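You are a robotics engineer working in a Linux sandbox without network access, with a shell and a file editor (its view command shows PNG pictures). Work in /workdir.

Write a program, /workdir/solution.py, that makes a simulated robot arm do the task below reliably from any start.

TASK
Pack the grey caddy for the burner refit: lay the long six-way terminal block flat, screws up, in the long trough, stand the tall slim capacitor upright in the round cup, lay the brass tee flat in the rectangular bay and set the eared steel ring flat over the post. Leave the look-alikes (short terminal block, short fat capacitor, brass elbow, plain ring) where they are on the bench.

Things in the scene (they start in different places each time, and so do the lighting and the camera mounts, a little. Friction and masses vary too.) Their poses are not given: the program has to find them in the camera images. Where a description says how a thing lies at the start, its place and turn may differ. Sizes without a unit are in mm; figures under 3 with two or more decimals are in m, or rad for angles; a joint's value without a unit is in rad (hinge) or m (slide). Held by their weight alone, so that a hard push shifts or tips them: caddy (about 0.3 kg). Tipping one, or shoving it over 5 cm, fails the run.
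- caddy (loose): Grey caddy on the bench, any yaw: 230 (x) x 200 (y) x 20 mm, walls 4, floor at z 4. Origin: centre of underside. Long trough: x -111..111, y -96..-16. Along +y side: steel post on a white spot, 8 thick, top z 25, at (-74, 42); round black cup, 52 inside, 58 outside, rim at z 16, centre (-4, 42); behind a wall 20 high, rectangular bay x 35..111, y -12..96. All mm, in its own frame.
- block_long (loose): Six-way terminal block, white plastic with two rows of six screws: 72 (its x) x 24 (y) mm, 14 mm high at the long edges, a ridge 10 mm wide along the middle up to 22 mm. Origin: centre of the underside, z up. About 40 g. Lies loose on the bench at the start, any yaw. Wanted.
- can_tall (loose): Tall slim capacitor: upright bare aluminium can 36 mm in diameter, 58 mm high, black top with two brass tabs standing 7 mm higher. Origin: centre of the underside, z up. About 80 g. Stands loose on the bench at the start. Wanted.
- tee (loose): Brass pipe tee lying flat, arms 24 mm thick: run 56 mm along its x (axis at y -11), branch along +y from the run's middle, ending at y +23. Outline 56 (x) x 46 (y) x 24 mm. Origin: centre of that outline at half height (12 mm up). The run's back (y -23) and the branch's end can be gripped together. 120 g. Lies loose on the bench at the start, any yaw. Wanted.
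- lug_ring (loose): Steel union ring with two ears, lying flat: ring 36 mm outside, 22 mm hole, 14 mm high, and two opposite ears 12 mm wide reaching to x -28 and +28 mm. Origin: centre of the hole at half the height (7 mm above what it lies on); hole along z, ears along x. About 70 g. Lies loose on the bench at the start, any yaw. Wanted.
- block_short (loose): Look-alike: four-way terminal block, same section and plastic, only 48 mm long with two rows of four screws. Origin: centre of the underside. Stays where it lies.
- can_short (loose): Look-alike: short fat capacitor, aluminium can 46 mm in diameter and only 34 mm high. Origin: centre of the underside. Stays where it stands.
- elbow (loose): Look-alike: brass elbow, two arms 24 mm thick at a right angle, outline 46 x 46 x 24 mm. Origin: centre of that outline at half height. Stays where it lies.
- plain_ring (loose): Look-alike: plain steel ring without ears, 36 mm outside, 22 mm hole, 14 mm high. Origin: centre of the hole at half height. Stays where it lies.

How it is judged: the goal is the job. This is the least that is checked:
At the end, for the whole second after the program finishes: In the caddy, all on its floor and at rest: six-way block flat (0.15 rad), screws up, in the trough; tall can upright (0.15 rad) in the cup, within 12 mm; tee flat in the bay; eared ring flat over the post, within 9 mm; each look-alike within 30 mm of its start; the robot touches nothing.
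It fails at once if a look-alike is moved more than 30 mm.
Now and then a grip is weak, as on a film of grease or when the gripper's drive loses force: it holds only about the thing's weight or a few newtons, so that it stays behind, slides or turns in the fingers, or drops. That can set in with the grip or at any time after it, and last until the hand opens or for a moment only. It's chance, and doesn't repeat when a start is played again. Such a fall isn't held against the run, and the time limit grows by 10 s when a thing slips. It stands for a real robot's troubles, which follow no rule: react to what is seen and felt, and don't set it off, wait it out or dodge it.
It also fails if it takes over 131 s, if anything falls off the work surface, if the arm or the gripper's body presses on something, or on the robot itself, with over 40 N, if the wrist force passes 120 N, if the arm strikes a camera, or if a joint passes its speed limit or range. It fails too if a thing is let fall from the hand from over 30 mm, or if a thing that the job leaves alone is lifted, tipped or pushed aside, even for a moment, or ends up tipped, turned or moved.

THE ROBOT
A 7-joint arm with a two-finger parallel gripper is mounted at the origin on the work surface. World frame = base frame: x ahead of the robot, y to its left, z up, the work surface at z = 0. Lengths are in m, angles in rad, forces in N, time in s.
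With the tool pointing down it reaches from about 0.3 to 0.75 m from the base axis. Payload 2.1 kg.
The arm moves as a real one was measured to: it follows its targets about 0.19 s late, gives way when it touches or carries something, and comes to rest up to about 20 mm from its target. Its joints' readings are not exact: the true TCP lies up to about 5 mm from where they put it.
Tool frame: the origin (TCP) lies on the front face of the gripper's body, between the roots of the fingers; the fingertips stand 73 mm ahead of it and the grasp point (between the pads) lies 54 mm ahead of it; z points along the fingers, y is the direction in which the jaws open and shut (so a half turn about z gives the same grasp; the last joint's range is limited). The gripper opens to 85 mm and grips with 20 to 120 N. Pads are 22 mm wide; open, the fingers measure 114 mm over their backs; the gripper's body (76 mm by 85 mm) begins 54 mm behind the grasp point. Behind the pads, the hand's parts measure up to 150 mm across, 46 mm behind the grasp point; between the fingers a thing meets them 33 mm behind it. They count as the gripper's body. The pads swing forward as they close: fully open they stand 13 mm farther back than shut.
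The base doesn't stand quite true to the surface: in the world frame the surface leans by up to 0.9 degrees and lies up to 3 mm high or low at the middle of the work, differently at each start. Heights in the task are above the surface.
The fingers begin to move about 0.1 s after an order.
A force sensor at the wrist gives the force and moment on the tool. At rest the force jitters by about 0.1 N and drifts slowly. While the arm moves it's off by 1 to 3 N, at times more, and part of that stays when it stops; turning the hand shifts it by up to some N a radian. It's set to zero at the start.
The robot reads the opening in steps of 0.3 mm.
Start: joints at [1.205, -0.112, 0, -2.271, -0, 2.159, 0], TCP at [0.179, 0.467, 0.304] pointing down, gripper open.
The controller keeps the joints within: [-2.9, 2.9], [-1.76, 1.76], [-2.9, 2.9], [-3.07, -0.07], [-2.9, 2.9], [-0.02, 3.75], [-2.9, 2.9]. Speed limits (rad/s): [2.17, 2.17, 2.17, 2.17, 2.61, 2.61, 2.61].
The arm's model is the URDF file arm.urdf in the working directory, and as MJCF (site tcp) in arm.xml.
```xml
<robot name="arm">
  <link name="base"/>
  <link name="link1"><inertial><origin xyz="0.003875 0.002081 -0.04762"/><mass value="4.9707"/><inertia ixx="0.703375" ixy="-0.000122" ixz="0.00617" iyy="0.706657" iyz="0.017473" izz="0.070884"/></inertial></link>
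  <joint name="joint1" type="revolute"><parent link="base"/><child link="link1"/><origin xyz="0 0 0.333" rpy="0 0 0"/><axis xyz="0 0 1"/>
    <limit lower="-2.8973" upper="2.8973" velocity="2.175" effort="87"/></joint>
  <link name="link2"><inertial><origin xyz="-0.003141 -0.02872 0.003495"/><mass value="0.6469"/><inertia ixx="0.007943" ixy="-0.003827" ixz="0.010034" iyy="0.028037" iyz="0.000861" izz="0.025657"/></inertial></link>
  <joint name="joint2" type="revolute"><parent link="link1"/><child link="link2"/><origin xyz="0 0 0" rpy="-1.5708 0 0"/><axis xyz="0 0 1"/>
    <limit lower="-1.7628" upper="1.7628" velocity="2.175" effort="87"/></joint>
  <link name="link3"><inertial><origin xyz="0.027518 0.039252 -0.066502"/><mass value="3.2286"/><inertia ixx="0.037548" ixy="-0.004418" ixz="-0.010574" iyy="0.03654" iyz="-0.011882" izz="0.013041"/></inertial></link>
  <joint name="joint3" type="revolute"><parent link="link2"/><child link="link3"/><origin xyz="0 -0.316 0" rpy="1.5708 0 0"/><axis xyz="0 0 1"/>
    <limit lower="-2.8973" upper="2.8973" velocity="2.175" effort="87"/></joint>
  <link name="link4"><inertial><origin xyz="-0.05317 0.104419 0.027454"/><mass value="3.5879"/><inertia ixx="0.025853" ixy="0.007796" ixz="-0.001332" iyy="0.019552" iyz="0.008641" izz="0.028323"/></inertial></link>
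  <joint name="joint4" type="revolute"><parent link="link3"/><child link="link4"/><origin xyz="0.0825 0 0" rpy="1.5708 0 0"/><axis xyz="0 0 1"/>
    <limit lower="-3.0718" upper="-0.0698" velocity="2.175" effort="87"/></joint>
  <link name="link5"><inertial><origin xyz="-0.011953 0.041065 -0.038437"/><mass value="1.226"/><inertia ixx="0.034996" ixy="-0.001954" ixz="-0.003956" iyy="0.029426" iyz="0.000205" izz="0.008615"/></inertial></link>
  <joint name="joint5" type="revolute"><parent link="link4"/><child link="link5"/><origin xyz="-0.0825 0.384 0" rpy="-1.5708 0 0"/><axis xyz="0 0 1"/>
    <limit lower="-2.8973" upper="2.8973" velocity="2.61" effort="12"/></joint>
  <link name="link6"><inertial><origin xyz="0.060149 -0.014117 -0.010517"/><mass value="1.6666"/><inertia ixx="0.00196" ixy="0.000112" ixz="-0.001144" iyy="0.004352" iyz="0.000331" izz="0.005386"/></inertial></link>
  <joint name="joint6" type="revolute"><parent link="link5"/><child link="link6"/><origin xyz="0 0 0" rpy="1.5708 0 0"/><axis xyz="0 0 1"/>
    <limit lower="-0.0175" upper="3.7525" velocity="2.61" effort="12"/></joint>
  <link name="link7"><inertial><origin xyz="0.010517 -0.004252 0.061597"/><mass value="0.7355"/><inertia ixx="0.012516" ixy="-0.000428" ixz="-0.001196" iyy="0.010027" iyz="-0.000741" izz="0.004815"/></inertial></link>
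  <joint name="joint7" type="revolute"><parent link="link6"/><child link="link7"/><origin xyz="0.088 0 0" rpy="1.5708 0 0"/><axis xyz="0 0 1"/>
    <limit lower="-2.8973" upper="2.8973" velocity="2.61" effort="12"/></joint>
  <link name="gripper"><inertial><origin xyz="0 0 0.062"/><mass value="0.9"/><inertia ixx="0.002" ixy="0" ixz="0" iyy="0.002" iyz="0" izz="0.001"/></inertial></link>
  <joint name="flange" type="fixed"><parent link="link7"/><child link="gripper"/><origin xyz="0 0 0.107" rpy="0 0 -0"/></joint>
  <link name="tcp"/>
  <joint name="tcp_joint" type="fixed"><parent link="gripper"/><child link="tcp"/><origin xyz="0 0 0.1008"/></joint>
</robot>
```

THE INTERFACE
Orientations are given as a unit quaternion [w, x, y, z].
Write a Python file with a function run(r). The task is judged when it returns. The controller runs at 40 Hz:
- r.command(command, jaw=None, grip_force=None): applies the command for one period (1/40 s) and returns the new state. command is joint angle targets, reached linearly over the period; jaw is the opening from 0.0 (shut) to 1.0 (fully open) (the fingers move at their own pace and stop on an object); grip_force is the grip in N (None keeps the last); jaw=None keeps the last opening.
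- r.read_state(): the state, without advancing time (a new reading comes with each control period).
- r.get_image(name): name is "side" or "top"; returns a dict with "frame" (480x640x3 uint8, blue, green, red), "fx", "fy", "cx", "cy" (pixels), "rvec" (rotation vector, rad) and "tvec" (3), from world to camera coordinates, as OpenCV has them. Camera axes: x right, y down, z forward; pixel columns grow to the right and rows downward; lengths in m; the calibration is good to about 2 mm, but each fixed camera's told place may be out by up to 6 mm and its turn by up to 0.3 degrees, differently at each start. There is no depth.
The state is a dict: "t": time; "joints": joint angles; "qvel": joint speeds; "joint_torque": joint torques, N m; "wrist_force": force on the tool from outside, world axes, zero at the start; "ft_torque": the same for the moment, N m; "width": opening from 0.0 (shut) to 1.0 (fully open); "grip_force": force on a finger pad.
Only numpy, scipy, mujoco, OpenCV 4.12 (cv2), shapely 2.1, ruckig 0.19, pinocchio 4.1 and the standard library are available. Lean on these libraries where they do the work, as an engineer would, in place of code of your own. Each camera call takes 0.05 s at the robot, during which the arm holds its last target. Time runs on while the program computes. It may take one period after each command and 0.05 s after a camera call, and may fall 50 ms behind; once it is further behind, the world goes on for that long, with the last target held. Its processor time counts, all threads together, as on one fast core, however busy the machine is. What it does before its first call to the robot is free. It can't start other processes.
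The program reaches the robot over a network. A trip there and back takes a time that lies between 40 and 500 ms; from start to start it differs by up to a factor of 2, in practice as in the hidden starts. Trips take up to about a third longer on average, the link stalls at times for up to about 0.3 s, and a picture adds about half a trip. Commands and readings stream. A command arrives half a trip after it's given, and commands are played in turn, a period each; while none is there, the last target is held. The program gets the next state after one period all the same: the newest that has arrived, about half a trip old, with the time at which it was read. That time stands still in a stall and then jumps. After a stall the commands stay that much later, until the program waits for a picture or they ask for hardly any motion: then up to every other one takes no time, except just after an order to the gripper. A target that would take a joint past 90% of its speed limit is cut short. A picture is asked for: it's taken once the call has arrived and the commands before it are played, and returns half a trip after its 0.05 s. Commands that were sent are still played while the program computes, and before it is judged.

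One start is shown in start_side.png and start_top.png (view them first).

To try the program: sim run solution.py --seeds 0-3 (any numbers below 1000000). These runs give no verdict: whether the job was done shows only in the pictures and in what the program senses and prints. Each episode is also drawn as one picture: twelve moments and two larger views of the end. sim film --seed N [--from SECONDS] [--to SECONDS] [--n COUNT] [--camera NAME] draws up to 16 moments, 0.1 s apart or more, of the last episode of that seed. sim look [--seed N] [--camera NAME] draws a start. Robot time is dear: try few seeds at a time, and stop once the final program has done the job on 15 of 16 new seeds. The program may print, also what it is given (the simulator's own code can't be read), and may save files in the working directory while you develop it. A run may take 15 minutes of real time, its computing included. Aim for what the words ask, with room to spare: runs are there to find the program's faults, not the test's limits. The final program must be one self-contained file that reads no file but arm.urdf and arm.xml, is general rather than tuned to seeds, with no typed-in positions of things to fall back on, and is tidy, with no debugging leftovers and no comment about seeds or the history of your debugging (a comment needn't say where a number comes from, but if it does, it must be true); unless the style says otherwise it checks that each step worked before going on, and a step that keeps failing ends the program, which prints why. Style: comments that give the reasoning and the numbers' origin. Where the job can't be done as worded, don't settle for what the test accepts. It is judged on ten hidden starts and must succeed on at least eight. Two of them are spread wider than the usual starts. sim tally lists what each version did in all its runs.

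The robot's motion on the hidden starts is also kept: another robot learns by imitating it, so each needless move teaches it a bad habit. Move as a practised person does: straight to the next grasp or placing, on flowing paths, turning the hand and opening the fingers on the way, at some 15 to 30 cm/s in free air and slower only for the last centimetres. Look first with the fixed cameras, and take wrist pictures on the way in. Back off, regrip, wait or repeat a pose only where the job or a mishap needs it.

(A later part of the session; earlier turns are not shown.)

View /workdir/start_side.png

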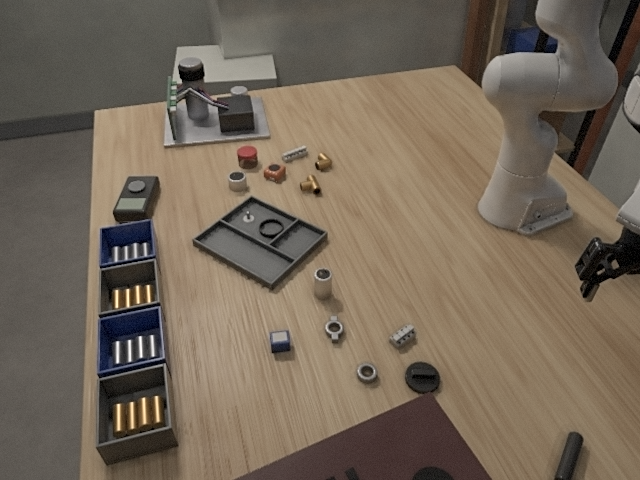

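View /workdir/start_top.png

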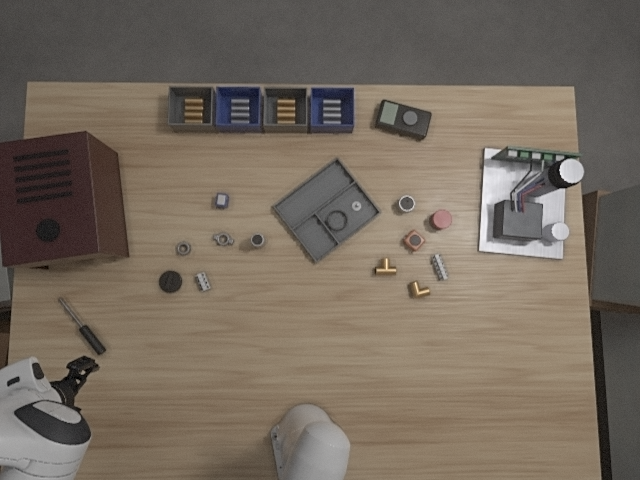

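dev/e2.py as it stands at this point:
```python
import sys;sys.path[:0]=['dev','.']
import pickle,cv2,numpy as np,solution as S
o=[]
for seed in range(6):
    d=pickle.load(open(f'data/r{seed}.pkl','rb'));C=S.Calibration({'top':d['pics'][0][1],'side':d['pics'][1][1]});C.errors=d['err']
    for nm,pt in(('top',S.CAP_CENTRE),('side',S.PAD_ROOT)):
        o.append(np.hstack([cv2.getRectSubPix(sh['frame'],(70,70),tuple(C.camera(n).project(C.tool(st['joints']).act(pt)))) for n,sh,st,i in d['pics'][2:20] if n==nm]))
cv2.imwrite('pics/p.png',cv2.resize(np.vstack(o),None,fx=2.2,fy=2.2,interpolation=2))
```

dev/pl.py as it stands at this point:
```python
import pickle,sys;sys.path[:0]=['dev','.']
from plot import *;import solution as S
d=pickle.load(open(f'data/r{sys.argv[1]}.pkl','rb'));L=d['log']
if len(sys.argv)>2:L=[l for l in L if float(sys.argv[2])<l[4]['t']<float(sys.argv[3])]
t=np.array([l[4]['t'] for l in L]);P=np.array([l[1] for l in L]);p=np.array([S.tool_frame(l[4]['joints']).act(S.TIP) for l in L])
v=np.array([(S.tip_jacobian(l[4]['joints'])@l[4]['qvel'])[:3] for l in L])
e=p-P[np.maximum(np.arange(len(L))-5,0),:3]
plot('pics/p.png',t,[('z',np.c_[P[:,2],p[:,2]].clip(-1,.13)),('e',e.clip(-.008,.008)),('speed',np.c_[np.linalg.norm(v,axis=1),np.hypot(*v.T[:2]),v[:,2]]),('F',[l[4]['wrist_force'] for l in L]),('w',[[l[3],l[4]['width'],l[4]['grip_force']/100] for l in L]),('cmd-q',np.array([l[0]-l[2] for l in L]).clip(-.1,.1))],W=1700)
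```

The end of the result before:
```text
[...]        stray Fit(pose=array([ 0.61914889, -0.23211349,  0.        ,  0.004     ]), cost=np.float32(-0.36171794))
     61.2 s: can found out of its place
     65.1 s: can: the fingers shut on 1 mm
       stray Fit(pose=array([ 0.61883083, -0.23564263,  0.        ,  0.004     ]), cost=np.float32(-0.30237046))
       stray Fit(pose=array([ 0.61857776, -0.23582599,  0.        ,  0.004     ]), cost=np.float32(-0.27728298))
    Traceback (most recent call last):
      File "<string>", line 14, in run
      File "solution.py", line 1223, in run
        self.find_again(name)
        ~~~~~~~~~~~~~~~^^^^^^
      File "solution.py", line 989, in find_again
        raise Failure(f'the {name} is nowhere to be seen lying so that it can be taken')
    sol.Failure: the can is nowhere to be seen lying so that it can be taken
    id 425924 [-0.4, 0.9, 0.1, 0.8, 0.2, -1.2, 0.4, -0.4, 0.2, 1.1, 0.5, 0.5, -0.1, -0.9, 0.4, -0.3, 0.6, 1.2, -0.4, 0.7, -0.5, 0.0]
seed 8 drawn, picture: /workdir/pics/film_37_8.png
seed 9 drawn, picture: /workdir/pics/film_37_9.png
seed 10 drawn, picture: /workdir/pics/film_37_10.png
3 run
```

```bash
cd /workdir; cat > dev/e3.py <<'E'
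import sys;sys.path[:0]=['dev','.']
import pickle,cv2,numpy as np,solution as S
o=[]
for seed in sys.argv[1:]:
    d=pickle.load(open(f'data/r{seed}.pkl','rb'));C=S.Calibration({'top':d['pics'][0][1],'side':d['pics'][1][1]});cam=C.camera('top')
    c=S.View(d['pics'][0][1]['frame'],cam,C.plane(),np.zeros((480,640),bool)).find_caddy().pose
    for k,(n,sh,st,i) in enumerate(d['pics']):
        if n=='top' and i and d['log'][i-1][1][2]>.12:
            im=cv2.resize(cv2.getRectSubPix(sh['frame'],(150,130),tuple(cam.project(np.r_[c[:2],0]).round())),None,fx=2.2,fy=2.2,interpolation=2);cv2.putText(im,f'{seed} #{k} t={st["t"]:.0f}',(3,14),0,.5,(0,255,255));o.append(im)
o+=[o[0]*0]*(-len(o)%5)
cv2.imwrite('pics/p.png',np.vstack([np.hstack(o[i:i+5]) for i in range(0,len(o),5)]))
E
python dev/e3.py 8 9 10; wc -l solution.py
```

View /workdir/pics/p.png

```text
1232 solution.py
```

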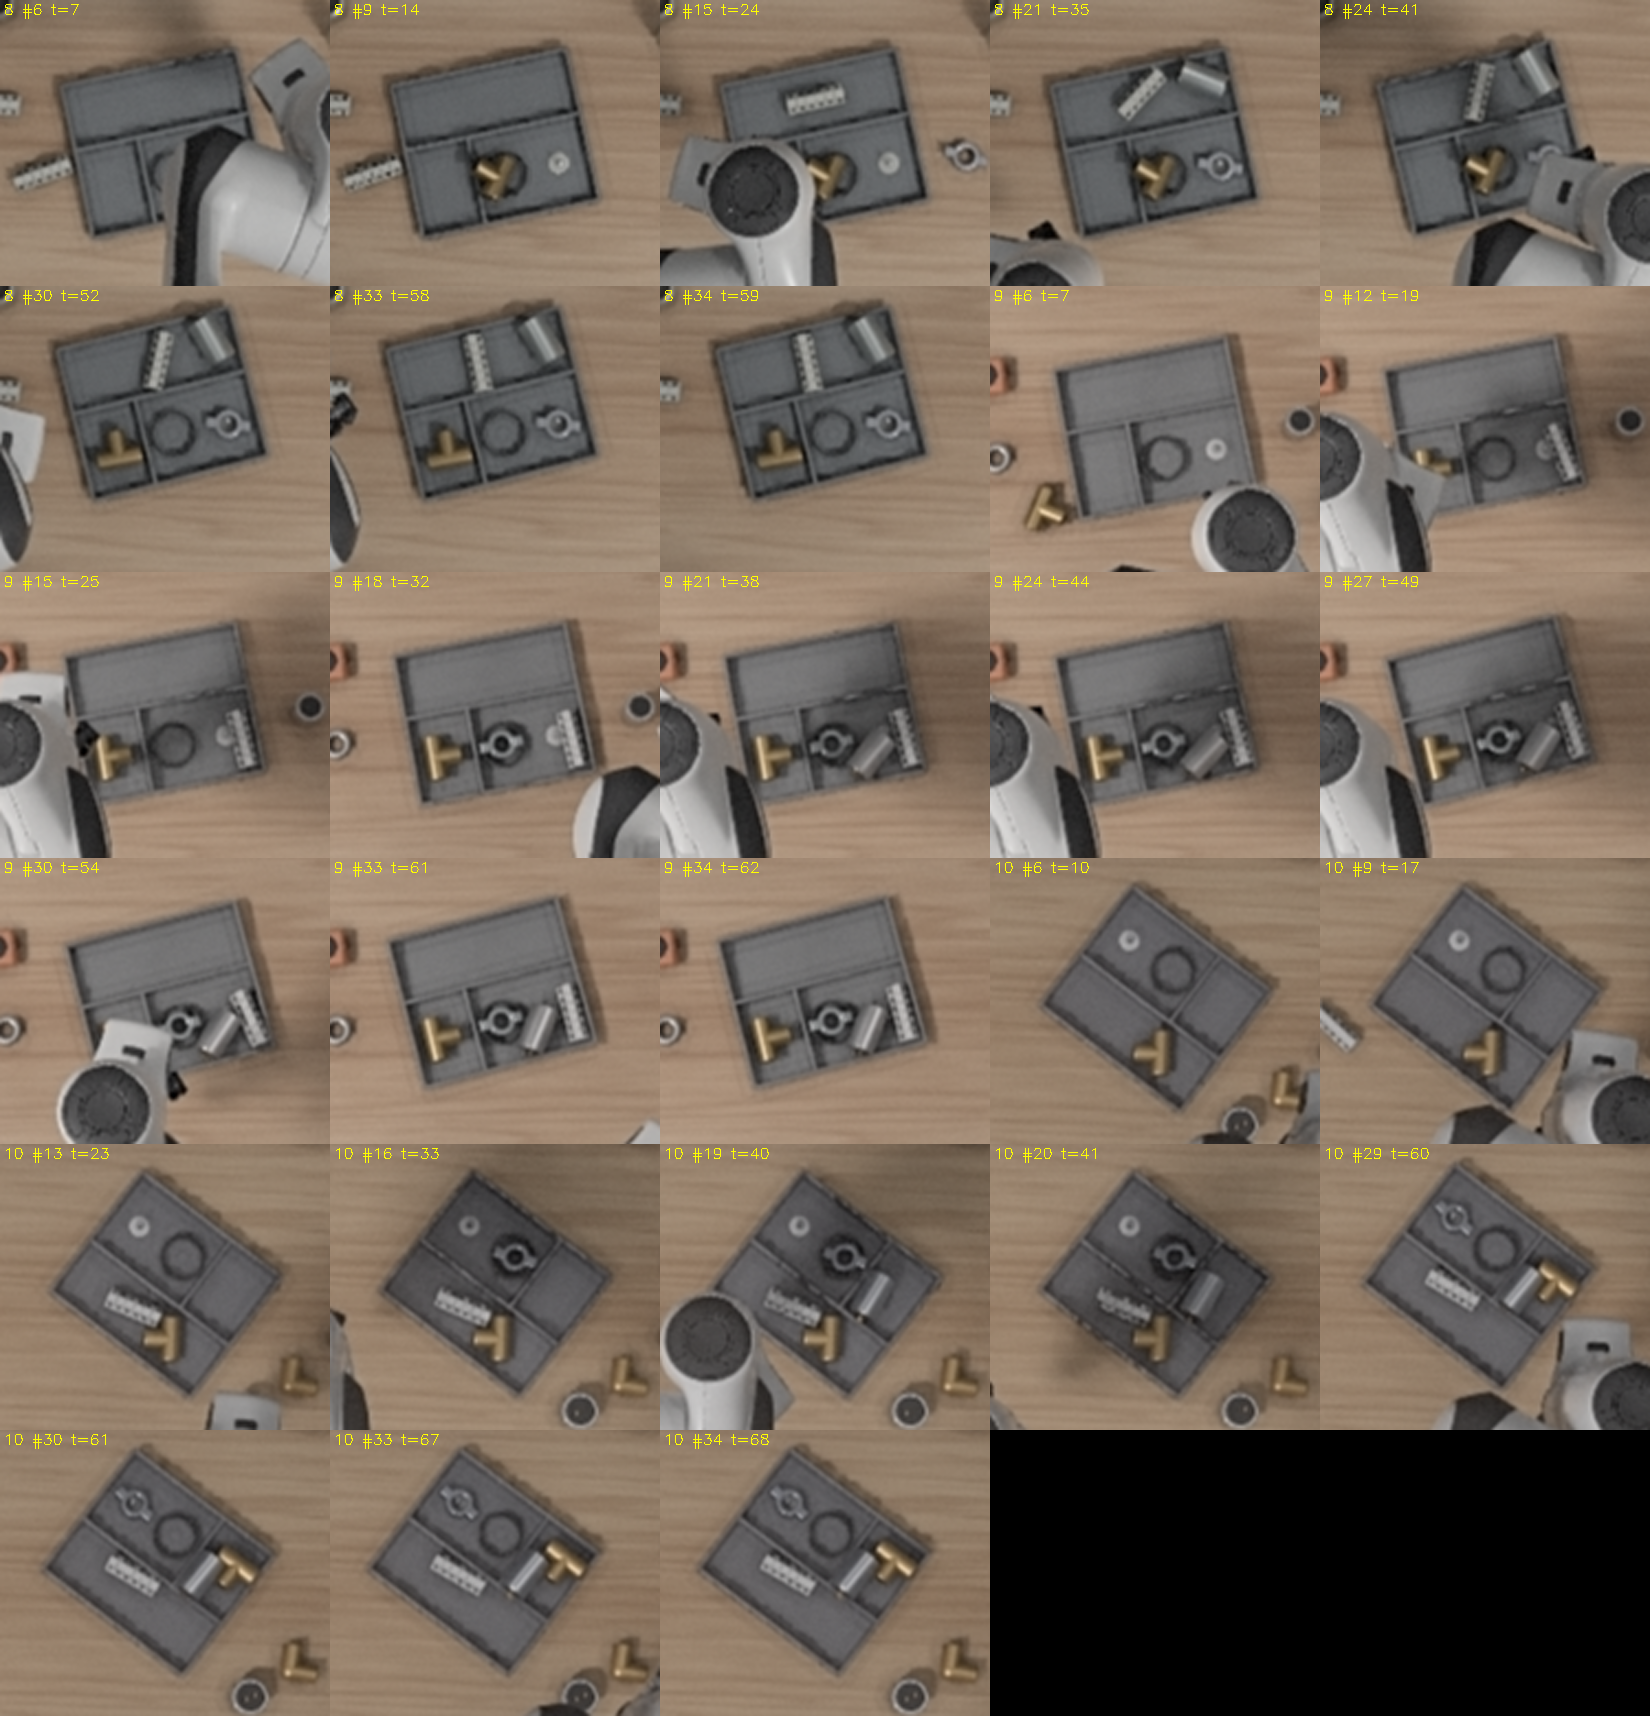

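```bash
cd /workdir; cat > dev/e4.py <<'E'
import sys;sys.path[:0]=['dev','.']
import pickle,cv2,numpy as np,solution as S
o=[]
for seed,kt in((8,33),(9,33),(10,33),(9,18)):
    d=pickle.load(open(f'data/r{seed}.pkl','rb'));C=S.Calibration({'top':d['pics'][0][1],'side':d['pics'][1][1]});cam=C.camera('top')
    c=S.View(d['pics'][0][1]['frame'],cam,C.plane(),np.zeros((480,640),bool)).find_caddy().pose
    ks=[k for k,p in enumerate(d['pics']) if p[0]=='side' and k>kt-12]
    ks=sorted(ks,key=lambda k:-np.linalg.norm(d['log'][d['pics'][k][3]-1][1][:2]-c[:2]))[0]
    o.append(np.hstack([cv2.getRectSubPix(d['pics'][k][1]['frame'],(w,100),tuple(C.camera(d['pics'][k][0]).project(np.r_[c[:2],0]).round())) for k,w in((kt,110),(ks,140))]))
cv2.imwrite('pics/p.png',cv2.resize(np.vstack(o),None,fx=4.5,fy=4.5,interpolation=2))
E
python dev/e4.py; grep -n "^class\|^def \|^# ---" solution.py
```

View /workdir/pics/p.png

```text
28:class Failure(Exception):
32:class Mishap(Exception):
36:def rot_z(angle):
41:def turned(vector, angle):
45:def ground_plan(points, pose):
50:# ---------------------------------------------------------------- drawings
71:def box(x0, x1, y0, y1, z0, z1):
75:def disc(x, y, z, radius, corners=16):
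80:def rod(a, b, radius, corners=16):
85:class Shape:
104:def block_shape(ways):
112:def can_shape(radius, height):
117:def ring_shape(ears):
123:def pipe_shape(*arms):
134:def caddy_shape():
143:def knuckle(opening):
149:def setback(opening):
154:def hand_shape(opening):
188:# ---------------------------------------------------------------- pictures
194:class Camera:
216:def blur(image, sigma):
220:def grown(mask, size):
224:def features(frame):
233:def spread_over(image, known):
241:def quarter(image):
245:def bare_bench(feat):
255:def coverage(shape, pixels, corner, size, fine=4):
268:def paint_prior(shape, cover, ground):
275:def find_dark_outline(frame, camera, shape, link, point, below=None, reach=12):
304:def in_reach(points):
313:class View:
500:# ---------------------------------------------------------------- the arm
509:def tool_frame(q):
514:def wrist_frame(q):
519:def tip_jacobian(q):
523:def hand_rotation(yaw, tilt):
528:def joint_step(q, position, rotation, centring=0.):
537:def joints_for(pose, q):
548:def arm_mask(q, camera):
563:def profile(distance, speed, acceleration, end_speed=0.):
576:class Arm:
748:# ---------------------------------------------------------------- calibration
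750:class Calibration:
828:# ---------------------------------------------------------------- the job
860:class Job:
1228:def run(r):
```

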